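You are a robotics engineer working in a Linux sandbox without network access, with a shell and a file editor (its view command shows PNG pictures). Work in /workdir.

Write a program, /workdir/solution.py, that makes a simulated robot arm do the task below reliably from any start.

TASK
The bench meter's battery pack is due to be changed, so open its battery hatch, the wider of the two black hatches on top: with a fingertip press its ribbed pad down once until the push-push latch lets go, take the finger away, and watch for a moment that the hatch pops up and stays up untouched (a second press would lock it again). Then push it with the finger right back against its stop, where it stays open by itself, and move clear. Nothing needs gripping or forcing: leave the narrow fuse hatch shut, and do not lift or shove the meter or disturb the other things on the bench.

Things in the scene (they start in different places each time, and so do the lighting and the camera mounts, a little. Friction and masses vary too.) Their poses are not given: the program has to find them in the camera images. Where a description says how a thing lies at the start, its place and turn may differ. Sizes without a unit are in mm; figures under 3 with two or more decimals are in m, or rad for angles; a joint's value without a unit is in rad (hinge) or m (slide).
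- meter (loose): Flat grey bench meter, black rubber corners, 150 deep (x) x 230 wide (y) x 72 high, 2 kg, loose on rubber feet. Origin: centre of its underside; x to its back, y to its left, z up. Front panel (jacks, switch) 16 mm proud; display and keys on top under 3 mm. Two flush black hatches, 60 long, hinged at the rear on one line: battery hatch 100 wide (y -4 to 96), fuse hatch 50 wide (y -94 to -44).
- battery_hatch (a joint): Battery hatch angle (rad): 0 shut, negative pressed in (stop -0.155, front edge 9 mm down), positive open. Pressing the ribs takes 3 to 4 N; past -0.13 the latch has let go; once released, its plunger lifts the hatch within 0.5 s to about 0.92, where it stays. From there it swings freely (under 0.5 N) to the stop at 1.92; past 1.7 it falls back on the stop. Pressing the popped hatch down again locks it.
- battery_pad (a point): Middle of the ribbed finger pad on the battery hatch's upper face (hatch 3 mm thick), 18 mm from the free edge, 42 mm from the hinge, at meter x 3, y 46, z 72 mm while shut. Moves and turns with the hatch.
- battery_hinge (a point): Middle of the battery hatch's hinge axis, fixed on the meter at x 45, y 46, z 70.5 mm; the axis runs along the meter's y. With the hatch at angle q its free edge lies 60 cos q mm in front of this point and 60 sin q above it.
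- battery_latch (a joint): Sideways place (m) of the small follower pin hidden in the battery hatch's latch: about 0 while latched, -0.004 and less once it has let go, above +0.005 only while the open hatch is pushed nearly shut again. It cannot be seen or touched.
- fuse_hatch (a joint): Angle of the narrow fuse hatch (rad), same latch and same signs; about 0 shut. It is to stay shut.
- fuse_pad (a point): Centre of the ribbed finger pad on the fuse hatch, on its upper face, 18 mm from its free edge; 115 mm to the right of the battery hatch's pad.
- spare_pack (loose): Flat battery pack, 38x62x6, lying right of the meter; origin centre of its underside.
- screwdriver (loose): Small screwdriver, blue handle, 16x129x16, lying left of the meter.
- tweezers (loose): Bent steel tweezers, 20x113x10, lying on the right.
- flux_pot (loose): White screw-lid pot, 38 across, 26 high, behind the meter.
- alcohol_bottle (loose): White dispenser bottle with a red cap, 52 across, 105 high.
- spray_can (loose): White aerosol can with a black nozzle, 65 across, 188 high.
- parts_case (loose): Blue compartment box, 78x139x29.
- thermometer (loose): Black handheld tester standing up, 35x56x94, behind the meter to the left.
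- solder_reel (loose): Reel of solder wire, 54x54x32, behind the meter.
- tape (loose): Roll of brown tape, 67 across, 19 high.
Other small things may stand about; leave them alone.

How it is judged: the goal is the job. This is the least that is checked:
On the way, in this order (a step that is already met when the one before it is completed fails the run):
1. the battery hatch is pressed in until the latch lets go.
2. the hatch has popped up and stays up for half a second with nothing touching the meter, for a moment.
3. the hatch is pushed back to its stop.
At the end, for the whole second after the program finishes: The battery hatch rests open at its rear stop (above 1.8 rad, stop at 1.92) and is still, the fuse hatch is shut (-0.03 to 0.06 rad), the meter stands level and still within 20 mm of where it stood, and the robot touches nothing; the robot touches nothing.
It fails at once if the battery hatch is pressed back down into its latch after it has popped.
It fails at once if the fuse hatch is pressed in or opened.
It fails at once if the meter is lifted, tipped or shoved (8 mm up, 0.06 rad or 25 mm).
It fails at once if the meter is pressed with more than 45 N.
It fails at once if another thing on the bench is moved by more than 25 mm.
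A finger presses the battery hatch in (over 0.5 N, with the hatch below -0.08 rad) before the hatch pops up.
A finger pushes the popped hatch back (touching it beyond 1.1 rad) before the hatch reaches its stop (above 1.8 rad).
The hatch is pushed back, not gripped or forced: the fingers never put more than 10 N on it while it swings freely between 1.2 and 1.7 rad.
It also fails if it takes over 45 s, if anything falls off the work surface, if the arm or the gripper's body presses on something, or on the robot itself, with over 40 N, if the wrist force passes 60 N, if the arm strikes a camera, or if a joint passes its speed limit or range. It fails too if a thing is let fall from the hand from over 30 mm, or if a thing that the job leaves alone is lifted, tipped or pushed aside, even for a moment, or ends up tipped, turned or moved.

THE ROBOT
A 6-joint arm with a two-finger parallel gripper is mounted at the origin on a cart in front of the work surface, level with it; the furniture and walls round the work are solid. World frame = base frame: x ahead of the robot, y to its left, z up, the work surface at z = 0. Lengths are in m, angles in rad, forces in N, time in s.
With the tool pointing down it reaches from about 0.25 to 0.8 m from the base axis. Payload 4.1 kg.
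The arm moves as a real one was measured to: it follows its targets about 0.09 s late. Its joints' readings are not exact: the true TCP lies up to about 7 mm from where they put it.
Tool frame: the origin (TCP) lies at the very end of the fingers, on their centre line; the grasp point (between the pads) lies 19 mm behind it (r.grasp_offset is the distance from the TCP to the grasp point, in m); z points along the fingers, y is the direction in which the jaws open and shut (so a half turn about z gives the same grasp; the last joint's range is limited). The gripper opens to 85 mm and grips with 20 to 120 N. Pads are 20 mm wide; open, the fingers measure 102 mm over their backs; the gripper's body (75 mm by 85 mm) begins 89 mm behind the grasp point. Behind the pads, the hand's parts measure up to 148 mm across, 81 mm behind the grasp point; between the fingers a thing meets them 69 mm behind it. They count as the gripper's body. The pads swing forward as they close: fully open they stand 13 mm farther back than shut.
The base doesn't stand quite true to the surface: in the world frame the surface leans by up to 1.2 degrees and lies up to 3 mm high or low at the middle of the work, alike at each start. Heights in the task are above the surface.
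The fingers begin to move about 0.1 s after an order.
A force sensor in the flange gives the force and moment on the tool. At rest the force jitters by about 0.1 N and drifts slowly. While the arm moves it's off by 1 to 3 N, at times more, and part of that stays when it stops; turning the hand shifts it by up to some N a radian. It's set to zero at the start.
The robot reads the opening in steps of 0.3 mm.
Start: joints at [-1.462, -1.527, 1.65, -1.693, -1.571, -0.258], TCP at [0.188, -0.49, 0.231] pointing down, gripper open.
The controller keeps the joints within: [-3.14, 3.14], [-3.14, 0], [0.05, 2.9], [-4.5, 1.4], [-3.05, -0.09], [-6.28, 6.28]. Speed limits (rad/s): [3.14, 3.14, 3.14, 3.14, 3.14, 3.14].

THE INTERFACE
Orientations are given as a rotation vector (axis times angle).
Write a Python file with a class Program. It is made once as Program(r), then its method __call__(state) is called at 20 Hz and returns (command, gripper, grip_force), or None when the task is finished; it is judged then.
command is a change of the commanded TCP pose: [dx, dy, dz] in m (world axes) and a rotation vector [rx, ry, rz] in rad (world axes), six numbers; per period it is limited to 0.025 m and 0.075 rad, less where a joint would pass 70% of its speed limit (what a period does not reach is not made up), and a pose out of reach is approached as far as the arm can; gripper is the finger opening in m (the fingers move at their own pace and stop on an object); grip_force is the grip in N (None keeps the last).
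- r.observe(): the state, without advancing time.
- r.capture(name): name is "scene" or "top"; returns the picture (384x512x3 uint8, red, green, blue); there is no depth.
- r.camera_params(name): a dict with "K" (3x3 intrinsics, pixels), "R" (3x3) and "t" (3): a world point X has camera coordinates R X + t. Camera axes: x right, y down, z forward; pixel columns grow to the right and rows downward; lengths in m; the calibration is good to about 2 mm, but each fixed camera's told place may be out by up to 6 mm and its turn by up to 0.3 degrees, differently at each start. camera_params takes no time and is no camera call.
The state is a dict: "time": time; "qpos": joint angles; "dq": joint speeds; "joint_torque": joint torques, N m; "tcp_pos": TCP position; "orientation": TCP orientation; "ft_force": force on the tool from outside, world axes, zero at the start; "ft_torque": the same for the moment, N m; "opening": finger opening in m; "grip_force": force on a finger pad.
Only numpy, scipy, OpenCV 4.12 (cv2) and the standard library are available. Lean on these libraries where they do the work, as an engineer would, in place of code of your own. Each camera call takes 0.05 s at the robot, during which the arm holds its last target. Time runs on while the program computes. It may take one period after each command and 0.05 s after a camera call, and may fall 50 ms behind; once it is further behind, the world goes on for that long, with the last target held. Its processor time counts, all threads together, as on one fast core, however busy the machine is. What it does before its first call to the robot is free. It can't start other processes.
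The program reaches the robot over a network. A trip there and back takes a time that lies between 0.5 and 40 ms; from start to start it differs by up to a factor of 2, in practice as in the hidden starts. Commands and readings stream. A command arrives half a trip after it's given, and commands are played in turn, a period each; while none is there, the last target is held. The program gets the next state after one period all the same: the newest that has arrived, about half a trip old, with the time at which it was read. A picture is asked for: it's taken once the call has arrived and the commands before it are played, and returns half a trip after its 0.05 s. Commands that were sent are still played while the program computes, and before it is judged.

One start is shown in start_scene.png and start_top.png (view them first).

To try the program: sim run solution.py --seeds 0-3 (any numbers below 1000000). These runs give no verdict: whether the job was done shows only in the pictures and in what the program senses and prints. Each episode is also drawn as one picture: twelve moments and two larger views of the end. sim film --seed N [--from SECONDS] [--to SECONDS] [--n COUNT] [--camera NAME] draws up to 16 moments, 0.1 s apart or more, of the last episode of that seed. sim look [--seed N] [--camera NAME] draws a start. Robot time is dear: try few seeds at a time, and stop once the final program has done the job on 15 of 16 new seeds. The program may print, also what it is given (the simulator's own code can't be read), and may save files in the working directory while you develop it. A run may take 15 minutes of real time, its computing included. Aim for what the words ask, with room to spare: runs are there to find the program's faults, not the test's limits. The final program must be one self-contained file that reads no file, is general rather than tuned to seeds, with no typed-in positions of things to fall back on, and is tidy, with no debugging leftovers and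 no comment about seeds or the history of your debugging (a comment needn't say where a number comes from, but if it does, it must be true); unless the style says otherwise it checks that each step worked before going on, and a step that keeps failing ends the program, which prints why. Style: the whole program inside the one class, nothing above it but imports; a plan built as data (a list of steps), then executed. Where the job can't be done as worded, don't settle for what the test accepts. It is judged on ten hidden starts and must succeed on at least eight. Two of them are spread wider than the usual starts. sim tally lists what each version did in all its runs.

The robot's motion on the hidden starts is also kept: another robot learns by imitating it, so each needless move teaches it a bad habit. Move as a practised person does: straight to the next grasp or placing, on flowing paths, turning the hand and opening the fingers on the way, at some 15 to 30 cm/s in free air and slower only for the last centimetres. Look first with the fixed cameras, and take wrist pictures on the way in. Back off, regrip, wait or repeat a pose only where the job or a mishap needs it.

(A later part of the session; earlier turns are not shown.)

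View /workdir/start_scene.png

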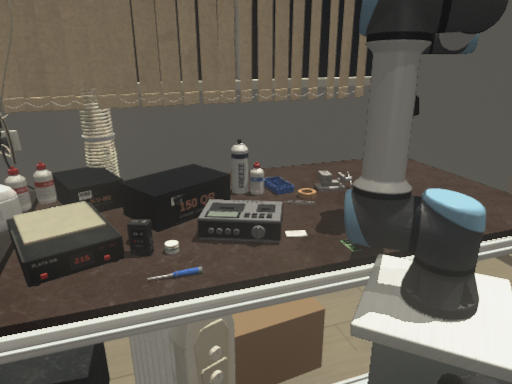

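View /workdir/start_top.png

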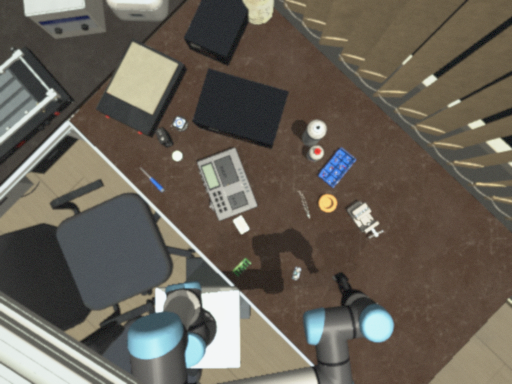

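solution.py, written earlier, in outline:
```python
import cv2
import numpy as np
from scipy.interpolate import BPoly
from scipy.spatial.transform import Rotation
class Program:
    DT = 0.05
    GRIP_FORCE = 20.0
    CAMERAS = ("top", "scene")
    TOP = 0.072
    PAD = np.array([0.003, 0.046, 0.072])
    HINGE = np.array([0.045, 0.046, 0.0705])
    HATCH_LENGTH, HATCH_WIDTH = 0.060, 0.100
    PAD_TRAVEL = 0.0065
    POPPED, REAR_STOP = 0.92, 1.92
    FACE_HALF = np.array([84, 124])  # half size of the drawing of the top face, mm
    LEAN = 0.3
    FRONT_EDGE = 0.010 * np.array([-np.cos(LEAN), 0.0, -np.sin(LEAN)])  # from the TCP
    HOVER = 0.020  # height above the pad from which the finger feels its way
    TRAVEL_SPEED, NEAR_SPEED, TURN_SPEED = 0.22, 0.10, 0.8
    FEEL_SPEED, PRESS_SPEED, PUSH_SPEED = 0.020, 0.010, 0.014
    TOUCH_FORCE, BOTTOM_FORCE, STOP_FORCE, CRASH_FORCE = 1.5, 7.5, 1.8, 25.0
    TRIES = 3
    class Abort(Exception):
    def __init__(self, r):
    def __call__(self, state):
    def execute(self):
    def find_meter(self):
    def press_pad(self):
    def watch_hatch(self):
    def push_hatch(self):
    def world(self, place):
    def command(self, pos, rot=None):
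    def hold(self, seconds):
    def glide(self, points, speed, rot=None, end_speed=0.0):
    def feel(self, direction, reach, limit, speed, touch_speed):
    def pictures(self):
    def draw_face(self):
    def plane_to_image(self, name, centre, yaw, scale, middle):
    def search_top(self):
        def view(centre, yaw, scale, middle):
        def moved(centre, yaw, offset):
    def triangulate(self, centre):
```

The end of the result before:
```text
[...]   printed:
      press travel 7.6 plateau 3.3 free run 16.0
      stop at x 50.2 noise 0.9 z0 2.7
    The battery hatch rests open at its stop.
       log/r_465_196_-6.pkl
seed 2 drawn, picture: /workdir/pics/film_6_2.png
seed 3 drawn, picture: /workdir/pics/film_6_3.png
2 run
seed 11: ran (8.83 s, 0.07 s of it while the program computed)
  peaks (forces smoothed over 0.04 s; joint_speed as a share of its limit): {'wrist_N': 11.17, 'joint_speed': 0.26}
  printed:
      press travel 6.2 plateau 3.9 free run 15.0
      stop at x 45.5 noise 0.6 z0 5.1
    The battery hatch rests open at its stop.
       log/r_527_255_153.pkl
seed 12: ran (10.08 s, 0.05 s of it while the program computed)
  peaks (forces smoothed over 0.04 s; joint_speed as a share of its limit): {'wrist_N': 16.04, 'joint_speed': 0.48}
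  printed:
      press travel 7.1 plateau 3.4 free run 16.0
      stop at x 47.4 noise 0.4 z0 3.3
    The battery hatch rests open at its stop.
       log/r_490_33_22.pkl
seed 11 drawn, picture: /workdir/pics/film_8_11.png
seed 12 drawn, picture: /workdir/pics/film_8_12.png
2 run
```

```bash
cd /workdir; cat > lib.py <<'E'
import pickle,glob,numpy as np,cv2
from scipy.spatial.transform import Rotation
np.set_printoptions(precision=2,suppress=True,linewidth=170)
def load():
    out=[]
    for f in sorted(glob.glob('log/*.pkl')):
        d=pickle.load(open(f,'rb'))
        if 'pose' in d:
            P=d['pics']; g=lambda n:({c:P[n][c] for c in('top','scene')},P[n]['st'])
            d=dict(pics=[g('start'),g('popped'),g('popped'),g('end')],hover=g('hover'),cam=d['cam'],origin=np.r_[d['pose'][:2],d['z0']],yaw=d['pose'][2],log=[(s,p) for _,s,p in d['log']])
        d['name']=f[4:-4]; out.append(d)
    return out
def proj(c,P):
    u=(np.atleast_2d(P)@c['R'].T+c['t'])@c['K'].T; return u[:,:2]/u[:,2:]
E
cat > a1.py <<'E'
from lib import *
from solution import Program
rows=[]
for d in load():
    p=Program(None); p.cameras=d['cam']; p.before={k:v.astype(np.float32) for k,v in d['pics'][0][0].items()}
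    c,yaw=p.search_top(); M=Rotation.from_euler('z',yaw)
    H=p.plane_to_image('scene',c,yaw,.001,p.FACE_HALF)
    u0=proj(d['cam']['scene'],c)[0]; k=4; half=np.array([60,40])
    S=np.array([[k,0,k*(half[0]-round(u0[0]))],[0,k,k*(half[1]-round(u0[1]))],[0,0,1]])@H
    size=tuple(2*half*k)
    T=cv2.GaussianBlur(cv2.warpPerspective(p.face,S,size,borderValue=.3),(0,0),2)
    m=np.zeros_like(p.face); m[9:-9,9:-9]=1; m=cv2.warpPerspective(m,S,size)
    g=p.before['scene'].mean(2); pad=6*k
    A=np.float32([[k,0,k*(half[0]-round(u0[0]))+pad],[0,k,k*(half[1]-round(u0[1]))+pad]])
    G=cv2.warpAffine(g,A,(size[0]+2*pad,size[1]+2*pad))
    sc=cv2.matchTemplate(G,T,cv2.TM_CCOEFF_NORMED,mask=(m>.5).astype(np.float32)); _,s,_,l=cv2.minMaxLoc(sc)
    sh=(np.array(l)-pad)/k
    I=np.diag([0,0,1/.004**2]); b=I@c
    for n,s_ in(('top',0),('scene',sh)):
        cam=d['cam'][n]; u=proj(cam,c)[0]+s_; ray=cam['R'].T@np.linalg.solve(cam['K'],[*u,1]); ray/=np.linalg.norm(ray)
        W=(np.eye(3)-np.outer(ray,ray))/.0035**2; I=I+W; b=b+W@(-cam['R'].T@cam['t'])
    X=np.linalg.solve(I,b)
    print(d['name'],'%.2f %.2f'%(p.score,s),sh,M.inv().apply(X-c)*1e3,'z0',d['origin'][2]*1e3)
    F=np.array([[l[0]['time'],np.linalg.norm(l[0]['ft_force'])] for l in d['log'] if l[0]!='feel']); print('   peak',F[F[:,1].argmax()])
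    row=[]
    for cam in('scene','top'):
      for i in(1,3):
        u,v=proj(d['cam'][cam],c+M.apply([.02,.046,.02]))[0].astype(int)
        im=cv2.resize(d['pics'][i][0][cam][v-30:v+30,u-40:u+40,::-1],None,fx=5,fy=5,interpolation=cv2.INTER_CUBIC)
        row.append((255*(im/255.)**.7).astype(np.uint8))
    rows.append(np.hstack(row))
cv2.imwrite('pics/s.png',np.vstack(rows[2:]))
E
python3 a1.py
```

View /workdir/pics/s.png

```text
e_496_277 0.90 0.86 [3.5  0.75] [ 0.79 -5.52 -1.39] z0 4.233819494914526
   peak [ 5.51 13.38]
e_532_123 0.91 0.89 [-1.   0.5] [-0.53 -1.46 -0.84] z0 4.905310749767869
   peak [ 5.46 16.13]
r_465_196_-6 0.90 0.89 [-1.75  0.  ] [ 2.27  1.37 -0.12] z0 2.7381812822738634
   peak [ 4.08 17.64]
r_490_33_22 0.91 0.93 [ 1.5 -1. ] [-2.09 -0.79  1.49] z0 3.2528238903150317
   peak [ 4.62 19.62]
r_510_131_-122 0.91 0.85 [2. 3.] [ 1.48 -2.73 -4.57] z0 3.676704671392639
   peak [ 4.22 14.09]
r_527_255_153 0.88 0.85 [-1.25 -0.25] [-1.33 -1.57  0.32] z0 5.100087377723855
   peak [ 3.53 12.81]
```

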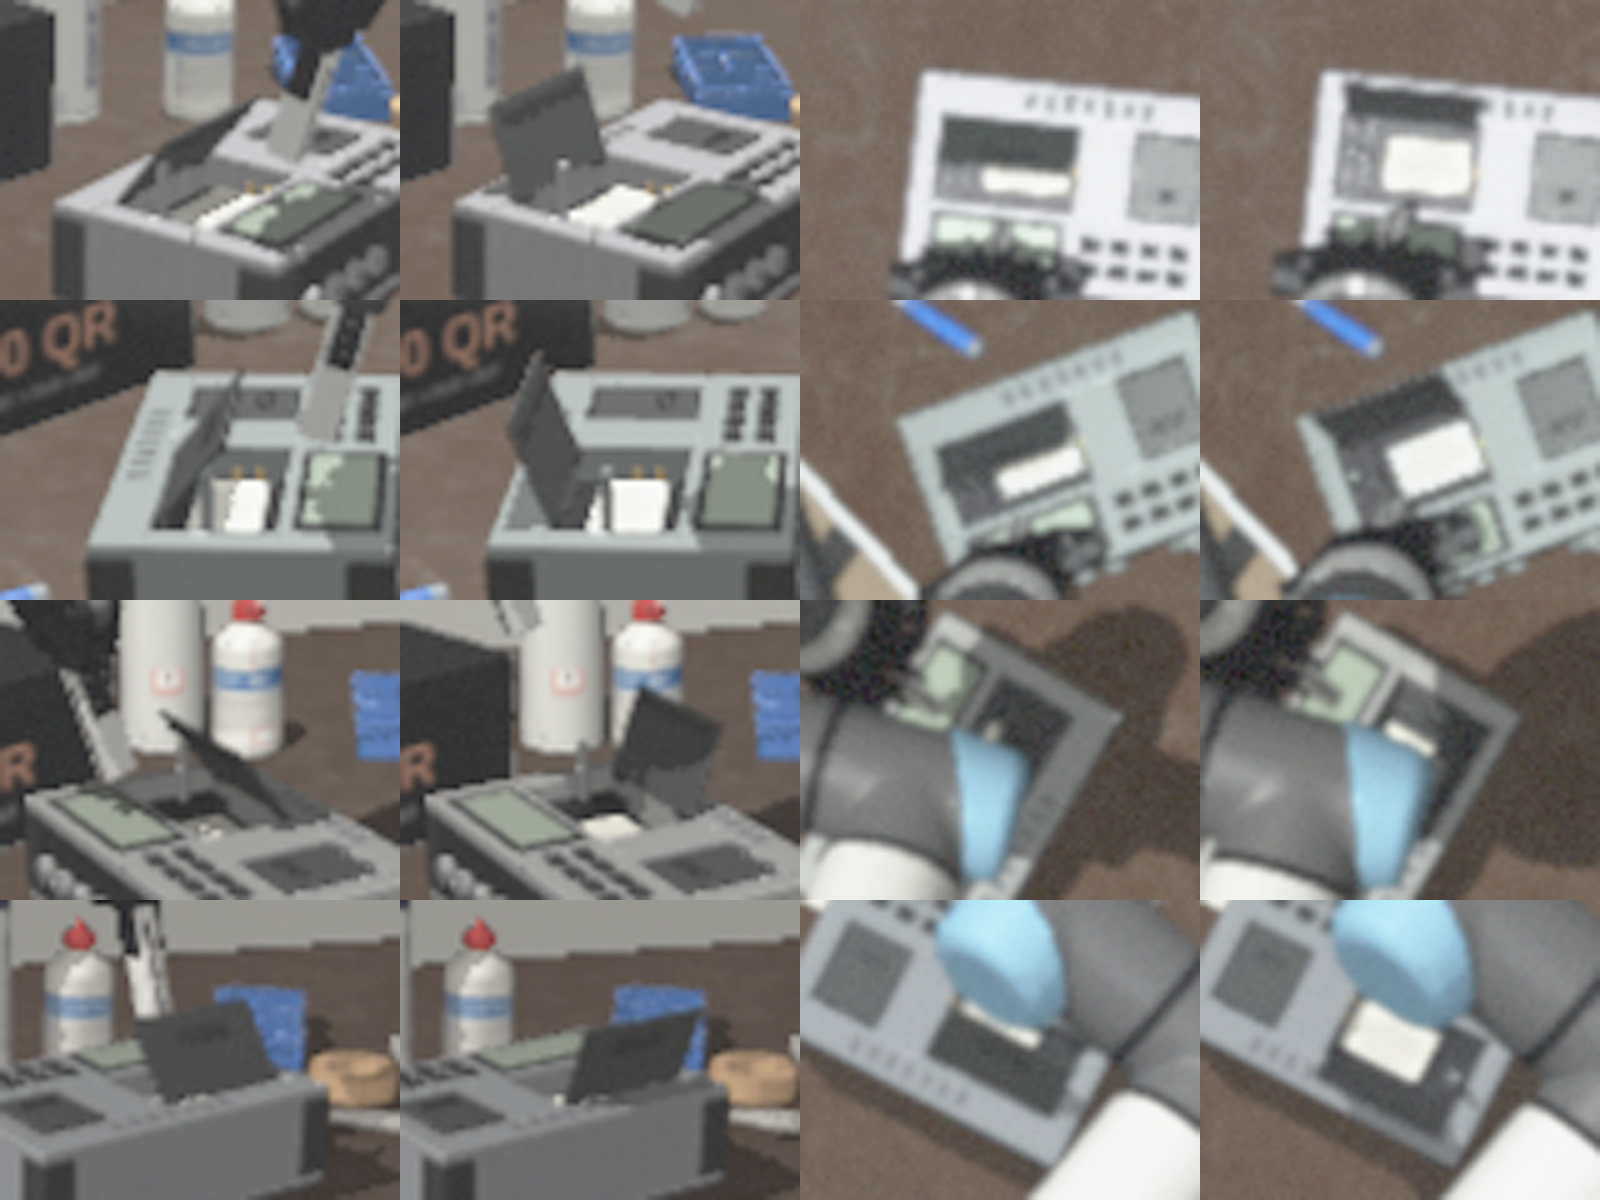

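```bash
cd /workdir; cat > a2.py <<'E'
from lib import *
D=load(); err={'e_496_277':1.9,'r_465_196_-6':-.2,'r_490_33_22':-3,'r_510_131_-122':7.5,'r_527_255_153':-4.9}
for L in(.36,.38,.40):
  print(L)
  for d in D:
    out=[]
    for i in(0,2,3):
        ims,st=d['pics'][i]; im=ims['top'].astype(float); cam=d['cam']['top']
        P=st['tcp_pos']-L*Rotation.from_rotvec(st['orientation']).apply([0,0,1]); u=proj(cam,P)[0]
        m=((im[...,2]-im[...,0])/(im.sum(2)+30)>.07).astype(np.uint8)
        n,lab,stt,cen=cv2.connectedComponentsWithStats(m); k=lab[int(u[1]),int(u[0])]
        z=(cam['R']@P+cam['t'])[2]; e=cam['R'].T@np.r_[(cen[k]-u)*z/cam['K'][0,0],0]
        out+=[*Rotation.from_euler('z',-d['yaw']).apply(e)[:2]*1e3, 2*np.sqrt(stt[k,4]/np.pi)*z/cam['K'][0,0]*1e3]
    print(d['name'].ljust(16),np.array(out),err.get(d['name']))
E
python3 a2.py
cat > a3.py <<'E'
from lib import *
from solution import Program
from scipy.ndimage import map_coordinates
def shift(p,c,yaw):
    cam=p.cameras['scene'];H=p.plane_to_image('scene',c,yaw,.001,p.FACE_HALF)
    u0=proj(cam,c)[0]; k=4; half=np.array([60,40])
    S=np.array([[k,0,k*(half[0]-round(u0[0]))],[0,k,k*(half[1]-round(u0[1]))],[0,0,1]])@H
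    size=tuple(2*half*k)
    T=cv2.GaussianBlur(cv2.warpPerspective(p.face,S,size,borderValue=.3),(0,0),2)
    m=np.zeros_like(p.face); m[9:-9,9:-9]=1; m=cv2.warpPerspective(m,S,size)
    g=p.before['scene'].mean(2); pad=6*k
    A=np.float32([[k,0,k*(half[0]-round(u0[0]))+pad],[0,k,k*(half[1]-round(u0[1]))+pad]])
    G=cv2.warpAffine(g,A,(size[0]+2*pad,size[1]+2*pad))
    sc=cv2.matchTemplate(G,T,cv2.TM_CCOEFF_NORMED,mask=(m>.5).astype(np.float32)); _,s,_,l=cv2.minMaxLoc(sc)
    return (np.array(l)-pad)/k
qs=np.arange(.4,2.21,.04)
def edges(im,cam,c,M,sh):
    g=cv2.GaussianBlur(np.log(im.astype(np.float32)+15),(0,0),.7)
    out=[]
    for q in qs:
        cs=[p.HINGE+[-r*np.cos(q),y,r*np.sin(q)] for r,y in((.012,-.05),(.06,-.05),(.06,.05),(.012,.05))]
        u=proj(cam,c+M.apply(np.array(cs)-[0,0,.072]))+sh; sc=[]
        for a,b in zip(u,u[1:]):
            l=np.linalg.norm(b-a); t=(b-a)/l; n=np.array([-t[1],t[0]])
            P=a+np.arange(.5,l,1)[:,None]*t
            s=lambda P:cv2.remap(g,P[None,:,0].astype(np.float32),P[None,:,1].astype(np.float32),1)[0]
            gn=np.linalg.norm(s(P+n)-s(P-n),axis=1); gt=np.linalg.norm(s(P+t)-s(P-t),axis=1)
            sc+=list(np.clip((gn-gt)/.25,-1,1))
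        out.append(np.mean(sc))
    return np.array(out)
for d in load():
    p=Program(None); p.cameras=d['cam']; p.before={k:v.astype(np.float32) for k,v in d['pics'][0][0].items()}
    c,yaw=p.search_top(); M=Rotation.from_euler('z',yaw); sh=shift(p,c,yaw)
    print(d['name'])
    E=lambda ims:edges(ims['scene'],d['cam']['scene'],c,M,sh)
    e0=E(d['pics'][0][0])
    for n,ims in [('pop',d['pics'][1][0]),('end',d['pics'][3][0])]+([('shut',d['hover'][0])] if 'hover' in d else []):
        e=E(ims); f=e-np.maximum(e0,0); print('  ',n,'%.2f %.2f | %.2f %.2f'%(qs[e.argmax()],e.max(),qs[f.argmax()],f.max()), 'e0 %.2f'%e0.max())
E
python3 a3.py
```

```text
0.36
e_496_277        [-3.74 10.95 81.06  7.66  3.23 81.09  8.27  3.65 80.75] 1.9
e_532_123        [  1.22 -11.77  79.    11.46  -3.5   76.13  10.49  -2.83  76.24] None
r_465_196_-6     [ 7.5   0.66 80.94 11.22 -5.1  85.05 11.82 -5.05 84.6 ] -0.2
r_490_33_22      [ 8.75  6.15 80.05  9.94 -1.61 83.44  9.36 -2.53 84.26] -3
r_510_131_-122   [-9.35  6.14 80.85  3.95  2.49 77.78  4.71  3.12 77.5 ] 7.5
r_527_255_153    [ 0.55 -4.15 81.15 12.95  1.01 73.34 11.86  1.44 73.46] -4.9
0.38
e_496_277        [-9.31 18.49 78.96 14.8   1.32 79.43 15.19  1.52 78.91] 1.9
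e_532_123        [ -0.42 -20.74  76.96  20.44  -1.62  74.6   19.51  -0.75  74.53] None
r_465_196_-6     [12.83  7.82 78.9  19.4  -6.74 83.3  20.06 -6.87 82.68] -0.2
r_490_33_22      [16.3   9.79 78.04 15.69 -5.8  81.72 14.95 -7.12 82.35] -3
r_510_131_-122   [-17.75   7.52  78.82  15.1    1.18  76.28  16.19   1.67  75.85] 7.5
r_527_255_153    [ -1.65 -12.89  79.02  23.62   0.58  71.9   22.87   0.97  71.87] -4.9
0.4
e_496_277        [-14.87  26.03  76.86  21.93  -0.58  77.76  22.1   -0.61  77.06] 1.9
e_532_123        [ -2.06 -29.71  74.92  29.42   0.26  73.07  28.52   1.33  72.83] None
r_465_196_-6     [18.17 14.98 76.86 27.58 -8.38 81.54 28.3  -8.68 80.76] -0.2
r_490_33_22      [ 23.86  13.42  76.03  21.43  -9.99  80.01  20.55 -11.72  80.44] -3
r_510_131_-122   [-26.16   8.9   76.79  26.24  -0.14  74.77  27.68   0.23  74.21] 7.5
r_527_255_153    [  -3.85  -21.62   76.89  189.56  -60.68 1212.7   190.29  -56.98 1096.86] -4.9
e_496_277
   pop 0.92 0.68 | 0.92 0.68 e0 0.71
   end 1.48 0.78 | 1.16 0.39 e0 0.71
   shut 0.48 0.48 | 1.24 0.00 e0 0.71
e_532_123
   pop 0.92 0.81 | 0.92 0.81 e0 0.29
   end 1.96 0.84 | 1.96 0.84 e0 0.29
   shut 0.40 0.22 | 0.40 -0.07 e0 0.29
r_465_196_-6
   pop 0.92 0.95 | 0.96 0.46 e0 0.71
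   end 1.92 0.95 | 1.92 0.95 e0 0.71
r_490_33_22
   pop 1.32 0.58 | 0.88 0.55 e0 0.53
   end 1.92 0.80 | 1.92 0.80 e0 0.53
r_510_131_-122
   pop 0.92 0.78 | 0.92 0.78 e0 0.75
   end 1.96 0.84 | 1.96 0.84 e0 0.75
r_527_255_153
   pop 0.92 0.78 | 0.92 0.78 e0 0.50
   end 1.92 0.84 | 1.92 0.84 e0 0.50
```

```bash
cd /workdir; cat > solution.py <<'E'
import cv2
import numpy as np
from scipy.interpolate import BPoly
from scipy.spatial.transform import Rotation


class Program:
    """Opens the meter's battery hatch with the closed fingers: press, watch, push back.

    Places on the meter are in its frame: x to its back, y to its left, z up, in m.
    """

    DT = 0.05
    GRIP_FORCE = 20.0
    TRIES = 3

    # The meter.
    PAD = np.array([0.003, 0.046, 0.072])
    HINGE = np.array([0.045, 0.046, 0.0705])
    FACE_MIDDLE = np.array([0.0, 0.0, 0.072])
    FACE_HALF = np.array([84, 124])  # half size of the drawing of the top face, mm
    HATCH_LENGTH, HATCH_WIDTH = 0.060, 0.100
    PAD_TRAVEL = 0.0065

    # The hand leans towards the meter's front: the fingertip's front edge presses
    # the pad, and its rear edge reaches under the popped hatch.
    LEAN = 0.3
    FRONT_EDGE = -0.010 * np.array([np.cos(LEAN), 0.0, np.sin(LEAN)])  # from the TCP
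    CAP_BEHIND_TCP, CAP_DIAMETER = 0.339, 0.082  # the wrist's round blue cap
    LOOK_HEIGHT, FEEL_HEIGHT = 0.032, 0.015  # of the fingertip above the pad

    # Control points of the TCP's curves, on the meter.
    STANDBY = np.array([-0.037, 0.046, 0.104])  # outside the hatch's swing
    WITHDRAW_PATH = np.array([[0.004, 0.046, 0.104], STANDBY])
    PUSH_PATH = np.array([[0.002, 0.046, 0.100], [0.016, 0.046, 0.113], [0.042, 0.046, 0.113]])
    CLEAR_PATH = np.array([[0.010, 0.046, 0.130], [-0.030, 0.046, 0.190]])

    # Mean speeds (m/s, rad/s) and forces (N).
    TRAVEL_SPEED, CLEAR_SPEED, NEAR_SPEED, TURN_SPEED = 0.22, 0.16, 0.11, 0.7
    FEEL_SPEED, TOUCH_SPEED = 0.015, 0.009
    TOUCH_FORCE, BOTTOM_FORCE, STOP_FORCE, CRASH_FORCE = 1.5, 7.0, 1.8, 20.0

    class Abort(Exception):
        """Something that no retry can mend."""

    def __init__(self, r):
        cv2.setNumThreads(1)
        self.r = r
        self.face = self.draw_face()
        self.aim = self.PAD - [0.001, 0.0, 0.0]
        # Each step: its name, its action, and the step to go back to if it fails.
        # An action yields commands, then returns None or why it did not work.
        self.plan = [
            ("find the meter", self.find_meter, "find the meter"),
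            ("reach over the pad", self.reach_pad, "find the meter"),
            ("press the pad", self.press_pad, "press the pad"),
            ("watch the hatch pop up", self.watch_hatch, "reach over the pad"),
            ("push the hatch back and move clear", self.push_hatch, "watch the hatch pop up"),
        ]
        self.commands = self.execute()

    def __call__(self, state):
        self.state = state
        return next(self.commands, None)

    def execute(self):
        self.pos = np.array(self.state["tcp_pos"])
        self.rot = Rotation.from_rotvec(self.state["orientation"])
        names = [name for name, _, _ in self.plan]
        failures = dict.fromkeys(names, 0)
        index = 0
        while index < len(self.plan):
            name, action, fallback = self.plan[index]
            try:
                trouble = yield from action()
            except self.Abort as reason:
                print(f"Stopped at '{name}': {reason}.")
                return
            if trouble is None:
                index += 1
                continue
            failures[name] += 1
            if failures[name] == self.TRIES:
                print(f"Gave up at '{name}' after {self.TRIES} tries: {trouble}.")
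                return
            print(f"'{name}' did not work: {trouble}. Trying again.")
            index = names.index(fallback)
        print("The battery hatch rests open at its stop.")

    # ---------------------------------------------------------------- steps

    def find_meter(self):
        self.cameras = {name: self.r.camera_params(name) for name in ("top", "scene")}
        found = self.locate_face(self.picture("top").mean(axis=2))
        if found is None:
            yield from self.hold(0.2)
            return "the top camera shows nothing like the meter"
        middle, self.turn = found
        self.seen_origin = middle - self.FACE_MIDDLE  # where the top camera puts the meter
        self.origin = self.seen_origin.copy()  # where the arm finds it
        self.shut_scene = self.picture("scene")
        self.scene_shift = self.locate_in_scene(self.shut_scene.mean(axis=2))
        return None

    def reach_pad(self):
        leaning = self.turn * Rotation.from_euler("YX", [-self.LEAN, np.pi])
        hand = min(leaning, leaning * Rotation.from_euler("z", np.pi),
                   key=lambda rot: (rot * self.rot.inv()).magnitude())
        look = self.over_pad(self.LOOK_HEIGHT)
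        above = np.r_[look[:2], max(self.pos[2], look[2])]
        yield from self.glide([above, look], self.TRAVEL_SPEED, rot=hand)
        yield from self.hold(self.DT)

        offset = self.wrist_offset(self.picture("top"))
        if offset is None:
            print("The wrist is not clear in the top picture; aiming by the calibration alone.")
        else:
            self.origin[:2] = self.seen_origin[:2] - offset
        if np.linalg.norm(self.r.observe()["tcp_pos"] - look) > 0.010:
            raise self.Abort("the arm cannot get over the pad")
        return None

    def press_pad(self):
        yield from self.glide([self.over_pad(self.LOOK_HEIGHT - 0.010), self.over_pad(self.FEEL_HEIGHT)],
                              self.NEAR_SPEED, end_speed=self.FEEL_SPEED)
        trace = yield from self.feel(np.array([0.0, 0.0, -1.0]), 0.035, self.BOTTOM_FORCE)
        if trace is None:
            yield from self.glide([self.over_pad(self.LOOK_HEIGHT)], self.NEAR_SPEED)
            raise self.Abort("the finger met nothing where the pad should be")
        depth, force = trace
        if depth[-1] - depth[force < self.TOUCH_FORCE][-1] < 0.45 * self.PAD_TRAVEL:
            yield from self.glide([self.over_pad(self.LOOK_HEIGHT)], self.NEAR_SPEED)
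            self.aim = self.aim + [0.010, 0.0, 0.0]
            return "the finger met the case in front of the hatch"

        # The hatch is on its lower stop, which gives the meter's height by touch.
        bottom = self.state["tcp_pos"][2] + self.FRONT_EDGE[2]
        self.origin[2] = bottom + self.PAD_TRAVEL - self.PAD[2]
        yield from self.glide(self.world(self.WITHDRAW_PATH), self.NEAR_SPEED)
        return None

    def watch_hatch(self):
        angles = []
        for _ in range(2):
            yield from self.hold(0.4)
            angles.append(self.hatch_angle(self.picture("scene")))
        if angles == [None, None]:
            self.aim = self.aim + [0.004, 0.0, 0.0]
            return "the hatch stayed shut"
        return None

    def push_hatch(self):
        yield from self.glide(self.world(self.PUSH_PATH), self.NEAR_SPEED, end_speed=self.FEEL_SPEED)
        trace = yield from self.feel(self.turn.apply([1.0, 0.0, 0.0]), 0.026, self.STOP_FORCE)
        yield from self.glide(self.world(self.CLEAR_PATH), self.CLEAR_SPEED)
        angle = self.hatch_angle(self.picture("scene"))
        at_stop = trace is not None if angle is None else angle > 1.6
        if at_stop:
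            return None
        yield from self.glide([self.world(self.STANDBY)], self.CLEAR_SPEED)
        return "the hatch is not at its stop"

    # --------------------------------------------------------------- motion

    def world(self, place):
        return self.origin + self.turn.apply(place)

    def over_pad(self, height):
        """TCP position that puts the fingertip's front edge this high above the pad."""
        return self.world(self.aim - self.FRONT_EDGE + [0.0, 0.0, height])

    def command(self, pos, rot=None):
        rot = self.rot if rot is None else rot
        change = np.r_[pos - self.pos, (rot * self.rot.inv()).as_rotvec()]
        self.pos, self.rot = pos, rot
        return change, 0.0, self.GRIP_FORCE

    def hold(self, seconds):
        for _ in range(round(seconds / self.DT)):
            yield self.command(self.pos)

    def glide(self, points, speed, rot=None, end_speed=0.0):
        """Follow the Bezier curve from here with these control points, turning on the way."""
        path = BPoly(np.array([self.pos, *points])[:, None], [0, 1])(np.linspace(0, 1, 200))
        along = np.r_[0, np.cumsum(np.linalg.norm(np.diff(path, axis=0), axis=1))]
        start = self.rot
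        turn = np.zeros(3) if rot is None else (rot * start.inv()).as_rotvec()
        seconds = max(along[-1] / speed, np.linalg.norm(turn) / self.TURN_SPEED, 0.4)
        times = self.DT * np.arange(1, np.ceil(seconds / self.DT) + 1)
        turn_time = 0.9 * times[-1]
        distance = BPoly.from_derivatives([0, times[-1]], [[0, 0], [along[-1], end_speed]])(times)
        share = BPoly.from_derivatives([0, turn_time], [[0, 0], [1, 0]])(np.minimum(times, turn_time))
        for time, reached, turned in zip(times, distance, share):
            # The force of a contact that is being left takes a moment to fade.
            if time > 0.3 and np.linalg.norm(self.state["ft_force"]) > self.CRASH_FORCE:
                yield self.command(np.array(self.state["tcp_pos"]))
                raise self.Abort("the hand ran into something")
            pos = np.array([np.interp(reached, along, axis) for axis in path.T])
            yield self.command(pos, Rotation.from_rotvec(turn * turned) * start)

    def feel(self, direction, reach, limit):
        """Creep on until the resisting force passes the limit, then ease off at once.

        Returns the distances and forces on the way, or None if nothing resisted in reach.
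        """
        start, distances, forces = self.pos, [], []
        while (self.pos - start) @ direction < reach:
            distances.append((self.state["tcp_pos"] - start) @ direction)
            forces.append(-self.state["ft_force"] @ direction)
            resistance = np.array(forces) - np.median(forces[:7])
            if resistance[-1] > limit:
                yield self.command(start + direction * (distances[-1] - 0.001))
                return np.array(distances), resistance
            speed = self.TOUCH_SPEED if resistance[-1] > self.TOUCH_FORCE else self.FEEL_SPEED
            yield self.command(self.pos + direction * speed * self.DT)
        return None

    # --------------------------------------------------------------- vision

    def picture(self, name):
        return self.r.capture(name).astype(np.float32)

    def project(self, name, points):
        camera = self.cameras[name]
        rays = (points @ camera["R"].T + camera["t"]) @ camera["K"].T
        return rays[..., :2] / rays[..., 2:]

    def grid_to_image(self, name, middle, turn, scale, half):
        """Homography from a level grid (scale m a pixel, pixel half at middle) to a picture."""
        camera = self.cameras[name]
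        axes = turn.as_matrix()[:, :2] * scale
        corner = middle - axes @ half
        return camera["K"] @ np.c_[camera["R"] @ axes, camera["R"] @ corner + camera["t"]]

    def draw_face(self):
        """The meter's top face in shades of grey, 1 mm a pixel, x along the rows."""
        patches = [(-75, 75, -115, 115, 0.75),  # case
                   (-15, 45, -4, 96, 0.40),  # battery hatch
                   (-15, 45, -94, -44, 0.40),  # fuse hatch
                   (-69, -25, 0, 97, 0.35),  # display frame
                   (-64, -30, 6, 92, 0.85)]  # display
        patches += [(x - 5, x + 5, y - 7, y + 7, 0.30)  # keys
                    for x in (-56, -38) for y in (-20, -41, -62, -83)]
        hx, hy = self.FACE_HALF
        face = np.full((2 * hy + 1, 2 * hx + 1), 0.3, np.float32)
        for x0, x1, y0, y1, shade in patches:
            face[hy + y0:hy + y1 + 1, hx + x0:hx + x1 + 1] = shade
        return cv2.GaussianBlur(face, (0, 0), 3)

    def locate_face(self, grey):
        """Middle of the meter's top face and its turn from the top picture, or None."""
        def view(middle, turn, scale, half):
            grid = self.grid_to_image("top", middle, turn, scale, half)
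            return cv2.warpPerspective(grey, grid, tuple(2 * half + 1),
                                       flags=cv2.WARP_INVERSE_MAP | cv2.INTER_LINEAR)

        camera = self.cameras["top"]
        below = np.r_[(-camera["R"].T @ camera["t"])[:2], self.FACE_MIDDLE[2]]
        coarse, half = self.face[::4, ::4].copy(), np.array([135, 135])
        matches = []
        for turn in Rotation.from_euler("z", np.arange(-np.pi, np.pi, 0.1)[:, None]):
            scores = cv2.matchTemplate(view(below, turn, 0.004, half), coarse, cv2.TM_CCOEFF_NORMED)
            _, score, _, corner = cv2.minMaxLoc(scores)
            matches.append((score, turn, corner))
        score, turn, corner = max(matches, key=lambda match: match[0])
        if score < 0.6:
            return None
        middle = below + turn.apply([*(corner + self.FACE_HALF / 4 - half) * 0.004, 0.0])

        margin = 10
        half = self.FACE_HALF // 2 + margin
        try:
            _, warp = cv2.findTransformECC(
                self.face[::2, ::2].copy(), view(middle, turn, 0.002, half),
                np.float32([[1, 0, margin], [0, 1, margin]]), cv2.MOTION_EUCLIDEAN,
                (cv2.TERM_CRITERIA_COUNT | cv2.TERM_CRITERIA_EPS, 40, 1e-5), None, 1)
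        except cv2.error:
            return None
        middle = middle + turn.apply([*(warp @ [*self.FACE_HALF / 2, 1] - half) * 0.002, 0.0])
        return middle, turn * Rotation.from_euler("z", np.arctan2(warp[1, 0], warp[0, 0]))

    def locate_in_scene(self, grey):
        """Pixels by which the scene picture shows the meter off where the top camera puts it."""
        zoom, slack, half = 3, 8, np.array([60, 30])
        middle = self.seen_origin + self.FACE_MIDDLE
        corner = np.round(self.project("scene", middle)) - half
        crop = np.r_[zoom * np.c_[np.eye(2), -corner], [[0, 0, 1]]]
        grid = crop @ self.grid_to_image("scene", middle, self.turn, 0.001, self.FACE_HALF)
        size = 2 * half * zoom
        template = cv2.GaussianBlur(cv2.warpPerspective(self.face, grid, tuple(size)), (0, 0), zoom / 2)
        inside = np.pad(np.ones_like(self.face[9:-9, 9:-9]), 9)
        mask = cv2.warpPerspective(inside, grid, tuple(size), flags=cv2.INTER_NEAREST)
        crop[:2, 2] += slack * zoom
        window = cv2.warpAffine(grey, crop[:2], tuple(size + 2 * slack * zoom))
        scores = cv2.matchTemplate(window, template, cv2.TM_CCOEFF_NORMED, mask=mask)
        return np.array(cv2.minMaxLoc(scores)[3]) / zoom - slack

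    def wrist_offset(self, picture):
        """How far (x, y) the top camera sees the wrist's cap from where the joints put it, or None."""
        state, camera = self.r.observe(), self.cameras["top"]
        cap = state["tcp_pos"] - Rotation.from_rotvec(state["orientation"]).apply([0, 0, self.CAP_BEHIND_TCP])
        expected = self.project("top", cap)
        scale = (camera["R"] @ cap + camera["t"])[2] / camera["K"][0, 0]
        red, green, blue = cv2.split(cv2.GaussianBlur(picture, (0, 0), 0.7))
        blueness = (blue - red) / (red + green + blue + 30)
        level = np.median(cv2.getRectSubPix(blueness, (15, 15), tuple(expected)))
        sky_blue = (blueness > 0.6 * level) & (green - red > 0.45 * (blue - red))
        outlines, _ = cv2.findContours(sky_blue.astype(np.uint8), cv2.RETR_EXTERNAL, cv2.CHAIN_APPROX_NONE)
        for outline in outlines:
            if len(outline) > 20 and cv2.pointPolygonTest(outline, tuple(expected), False) > 0:
                centre, axes, _ = cv2.fitEllipse(outline)
                offset = camera["R"].T[:2, :2] @ (centre - expected) * scale
                fits = np.allclose(np.array(axes) * scale, self.CAP_DIAMETER, rtol=0.15)
                if fits and np.linalg.norm(offset) < 0.020:
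                    return offset
        return None

    def hatch_angle(self, picture):
        """Angle of the raised hatch in the scene picture, or None if none stands up.

        The hatch's outline is matched with edges that were not there while it was shut.
        """
        now, before = (cv2.GaussianBlur(np.log(image + 15), (0, 0), 0.7)
                       for image in (picture, self.shut_scene))
        layers = (now, now - before)

        def contrast(layer, pixels, step):
            ahead, behind = (cv2.remap(layer, np.float32([pixels + sign * step]), None, cv2.INTER_LINEAR)[0]
                             for sign in (1, -1))
            return np.linalg.norm(ahead - behind, axis=1)

        radii = self.HATCH_LENGTH * np.array([0.2, 1.0, 1.0, 0.2])
        sides = self.HATCH_WIDTH * np.array([-0.5, -0.5, 0.5, 0.5])
        angles, scores = np.arange(0.64, 2.05, 0.04), []
        for angle in angles:
            corners = self.HINGE + np.c_[-radii * np.cos(angle), sides, radii * np.sin(angle)]
            corners = self.project("scene", self.seen_origin + self.turn.apply(corners)) + self.scene_shift
            support = []
            for start, end in zip(corners, corners[1:]):
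                length = max(np.linalg.norm(end - start), 1.0)
                along = (end - start) / length
                across = np.array([-along[1], along[0]])
                pixels = start + np.arange(0.5, length)[:, None] * along
                support.extend(np.min([contrast(layer, pixels, across) - contrast(layer, pixels, along)
                                       for layer in layers], axis=0))
            scores.append(np.clip(np.array(support) / 0.25, -1, 1).mean())
        self._scores = scores
        return angles[np.argmax(scores)] if max(scores) > 0.2 else None
E
cat > a4.py <<'E'
from lib import *
from solution import Program
import time
class R:
    def observe(s): return s.st
for d in load():
    r=R(); p=Program(r); p.cameras=d['cam']; F=lambda a:a.astype(np.float32)
    t=time.process_time()
    m,p.turn=p.locate_face(F(d['pics'][0][0]['top']).mean(2)); p.seen_origin=m-p.FACE_MIDDLE; p.shut_scene=F(d['pics'][0][0]['scene']); t1=time.process_time()
    p.scene_shift=p.locate_in_scene(p.shut_scene.mean(2)); t2=time.process_time()
    r.st=d['pics'][2][1]; o=p.wrist_offset(F(d['pics'][2][0]['top'])); t3=time.process_time()
    print(d['name'],p.scene_shift,None if o is None else p.turn.inv().apply([*o,0])*1e3,end=' ')
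    for n,ims in [('pop',d['pics'][1][0]),('end',d['pics'][3][0])]+([('shut',d['hover'][0])] if 'hover' in d else []):
        t4=time.process_time();a=p.hatch_angle(F(ims['scene'])); t5=time.process_time(); print(n,a and round(a,2),'%.2f'%max(p._scores),end=' | ')
    print(np.array([t1-t,t2-t1,t3-t2,t5-t4]))
E
python3 a4.py
```

```text
e_496_277 [3.67 0.67] [0.19 5.1  0.  ] pop 0.92 0.61 | end 1.44 0.66 | shut None -0.22 | [0.34 0.09 0.01 0.04]
e_532_123 [-1.    0.33] [ 1.83 -5.79  0.  ] pop 0.92 0.69 | end 1.96 0.73 | shut None -0.37 | [0.31 0.08 0.01 0.02]
r_465_196_-6 [-2.  0.] [ 2.49 -3.28  0.  ] pop 0.92 0.74 | end 1.88 0.90 | [0.31 0.09 0.01 0.02]
r_490_33_22 [ 1.67 -1.  ] [3.83 3.15 0.  ] pop 0.88 0.32 | end 1.8 0.64 | [0.22 0.07 0.01 0.02]
r_510_131_-122 [2. 3.] [-7.67  3.89  0.  ] pop 0.92 0.67 | end 1.96 0.71 | [0.22 0.07 0.01 0.02]
r_527_255_153 [-1.33 -0.33] None pop 0.88 0.75 | end 1.92 0.75 | [0.22 0.07 0.01 0.02]
```

```bash
cd /workdir; cat > a5.py <<'E'
from lib import *
rows=[]
for d in load():
    ims,st=d['pics'][2]; cam=d['cam']['top']; P=st['tcp_pos']-.339*Rotation.from_rotvec(st['orientation']).apply([0,0,1]); e=proj(cam,P)[0]
    pic=ims['top'].astype(np.float32)
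    red, green, blue = cv2.split(cv2.GaussianBlur(pic, (0, 0), 0.7))
    bl = (blue - red) / (red + green + blue + 30); lv=np.median(cv2.getRectSubPix(bl,(15,15),tuple(e)))
    m=(bl>.6*lv)&(green-red>.45*(blue-red)); u,v=e.astype(int); print(lv,pic[v,u])
    sl=np.s_[v-30:v+30,u-30:u+30]
    rows.append(cv2.resize(np.vstack([ims['top'][sl][...,::-1],np.dstack([np.clip(bl[sl]*1200,0,255).astype(np.uint8)]*3),np.dstack([m[sl].astype(np.uint8)*255]*3)]),None,fx=4,fy=4,interpolation=0))
cv2.imwrite('pics/s.png',np.hstack(rows))
E
python3 a5.py
```

View /workdir/pics/s.png

```text
0.11722401 [166. 228. 242.]
0.10883363 [163. 226. 236.]
0.12354355 [158. 221. 240.]
0.13437803 [153. 220. 239.]
0.12467824 [157. 221. 237.]
0.13406906 [152. 219. 237.]
```

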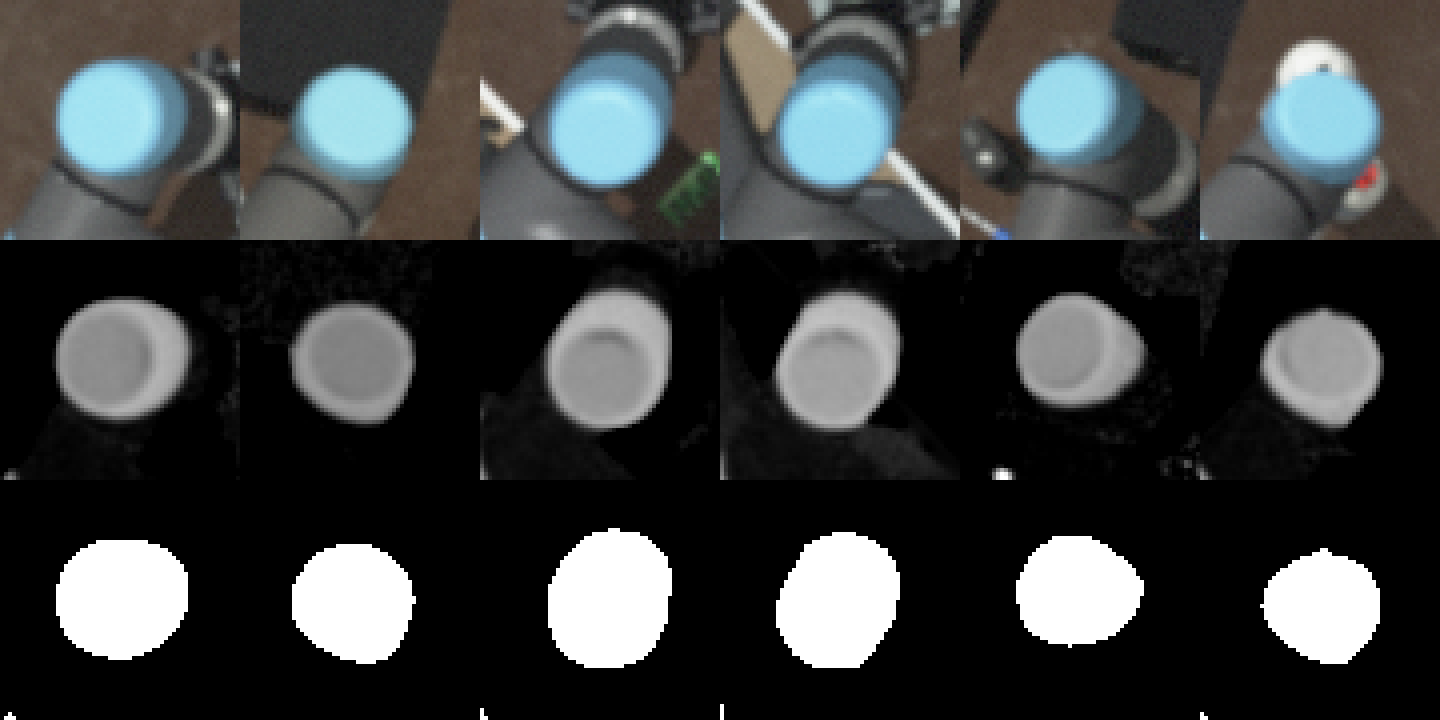

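```bash
cd /workdir; cat > a6.py <<'E'
from lib import *
from scipy.optimize import least_squares
err={'e_496_277':1.9,'r_465_196_-6':-.2,'r_490_33_22':-3,'r_510_131_-122':7.5,'r_527_255_153':-4.9}
for L in(.34,.35,.36):
 print(L)
 for d in load():
  out=[]
  for i in ([d['pics'][2],d['pics'][3]]):
    ims,st=i; cam=d['cam']['top']; ax=Rotation.from_rotvec(st['orientation']).apply([0,0,1]); P=st['tcp_pos']-L*ax; e=proj(cam,P)[0]
    pic=ims['top'].astype(np.float32); scale=(cam['R']@P+cam['t'])[2]/cam['K'][0,0]
    red, green, blue = cv2.split(pic)
    bl = green+blue-2*red; lv=np.median(cv2.getRectSubPix(bl,(15,15),tuple(e)))
    m=(bl>.45*lv)&(green-red>.45*(blue-red))
    o=[o for o in cv2.findContours(m.astype(np.uint8),0,1)[0] if cv2.pointPolygonTest(o,tuple(e),False)>0][0][:,0]
    o=(o-e)*scale@cam['R'][:2,:2]; M=Rotation.from_euler('z',d['yaw']).as_matrix()[:2,:2]; o=o@M*1e3
    c=o.mean(0); k=(o-c)[:,0]<-8
    f=least_squares(lambda x:np.linalg.norm(o[k]-x[:2],axis=1)-x[2],[*c,36],loss='soft_l1')
    g=least_squares(lambda x:np.linalg.norm(o[k]-x[:2],axis=1)-36,c,loss='soft_l1')
    out+=[*f.x,*g.x,np.std(g.fun)]
  print(d['name'].ljust(15),np.array(out),err.get(d['name']), round(out[3]+err.get(d['name'],np.nan),1))
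E
python3 a6.py
```

```text
0.34
e_496_277       [-4.84  5.76 36.22 -5.12  5.74  0.67 -3.09  5.94 36.96 -4.34  5.89  0.77] 1.9 -3.2
e_532_123       [ 4.87 -5.03 37.64  2.85 -4.99  0.81  2.83 -5.52 36.89  1.71 -5.48  0.71] None nan
r_465_196_-6    [-3.02 -1.53 37.41 -4.77 -1.41  0.91 -2.18 -1.08 37.43 -3.94 -0.98  0.91] -0.2 -5.0
r_490_33_22     [ 2.12  6.83 38.97 -1.51  7.04  1.34  1.24  6.41 38.32 -1.58  6.54  1.02] -3 -4.5
r_510_131_-122  [-7.85  2.14 37.42 -9.66  2.23  0.88 -9.06  2.81 36.46 -9.65  2.83  0.72] 7.5 -2.2
r_527_255_153   [ 3.61  1.85 36.38  3.13  1.9   0.89  1.1   1.55 35.47  1.77  1.52  0.78] -4.9 -1.8
0.35
e_496_277       [-1.22  4.8  35.85 -1.04  4.81  0.66  0.41  4.87 36.55 -0.3   4.84  0.71] 1.9 0.9
e_532_123       [ 9.33 -4.09 37.27  7.77 -4.06  0.75  7.32 -4.47 36.49  6.71 -4.45  0.66] None nan
r_465_196_-6    [ 1.13 -2.37 37.03 -0.16 -2.29  0.83  2.01 -2.01 37.02  0.75 -1.99  0.82] -0.2 -0.4
r_490_33_22     [ 4.7   4.77 38.32  1.88  4.99  1.15  4.05  4.06 37.88  1.76  4.08  0.9 ] -3 -1.1
r_510_131_-122  [-2.19  1.41 37.03 -3.52  1.45  0.83 -3.29  2.11 36.08 -3.4   2.11  0.69] 7.5 4.0
r_527_255_153   [ 8.93  1.64 36.03  8.9   1.64  0.88  6.61  1.32 35.09  7.74  1.28  0.8 ] -4.9 4.0
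0.36
e_496_277       [ 2.4   3.84 35.49  3.04  3.86  0.67  3.92  3.8  36.14  3.74  3.8   0.68] 1.9 4.9
e_532_123       [13.8  -3.15 36.9  12.69 -3.14  0.71 11.82 -3.42 36.09 11.71 -3.42  0.63] None nan
r_465_196_-6    [ 5.28 -3.21 36.65  4.46 -3.17  0.76  6.19 -2.94 36.6   5.44 -2.93  0.76] -0.2 4.3
r_490_33_22     [ 7.6   2.63 37.92  5.24  2.8   1.06  6.87  1.71 37.46  5.09  1.72  0.81] -3 2.2
r_510_131_-122  [ 3.39  0.77 36.68  2.52  0.79  0.79  2.41  1.41 35.56  2.96  1.39  0.66] 7.5 10.0
r_527_255_153   [13.84  1.44 35.45 14.54  1.39  0.87 12.12  1.08 34.72 13.71  1.05  0.82] -4.9 9.6
```

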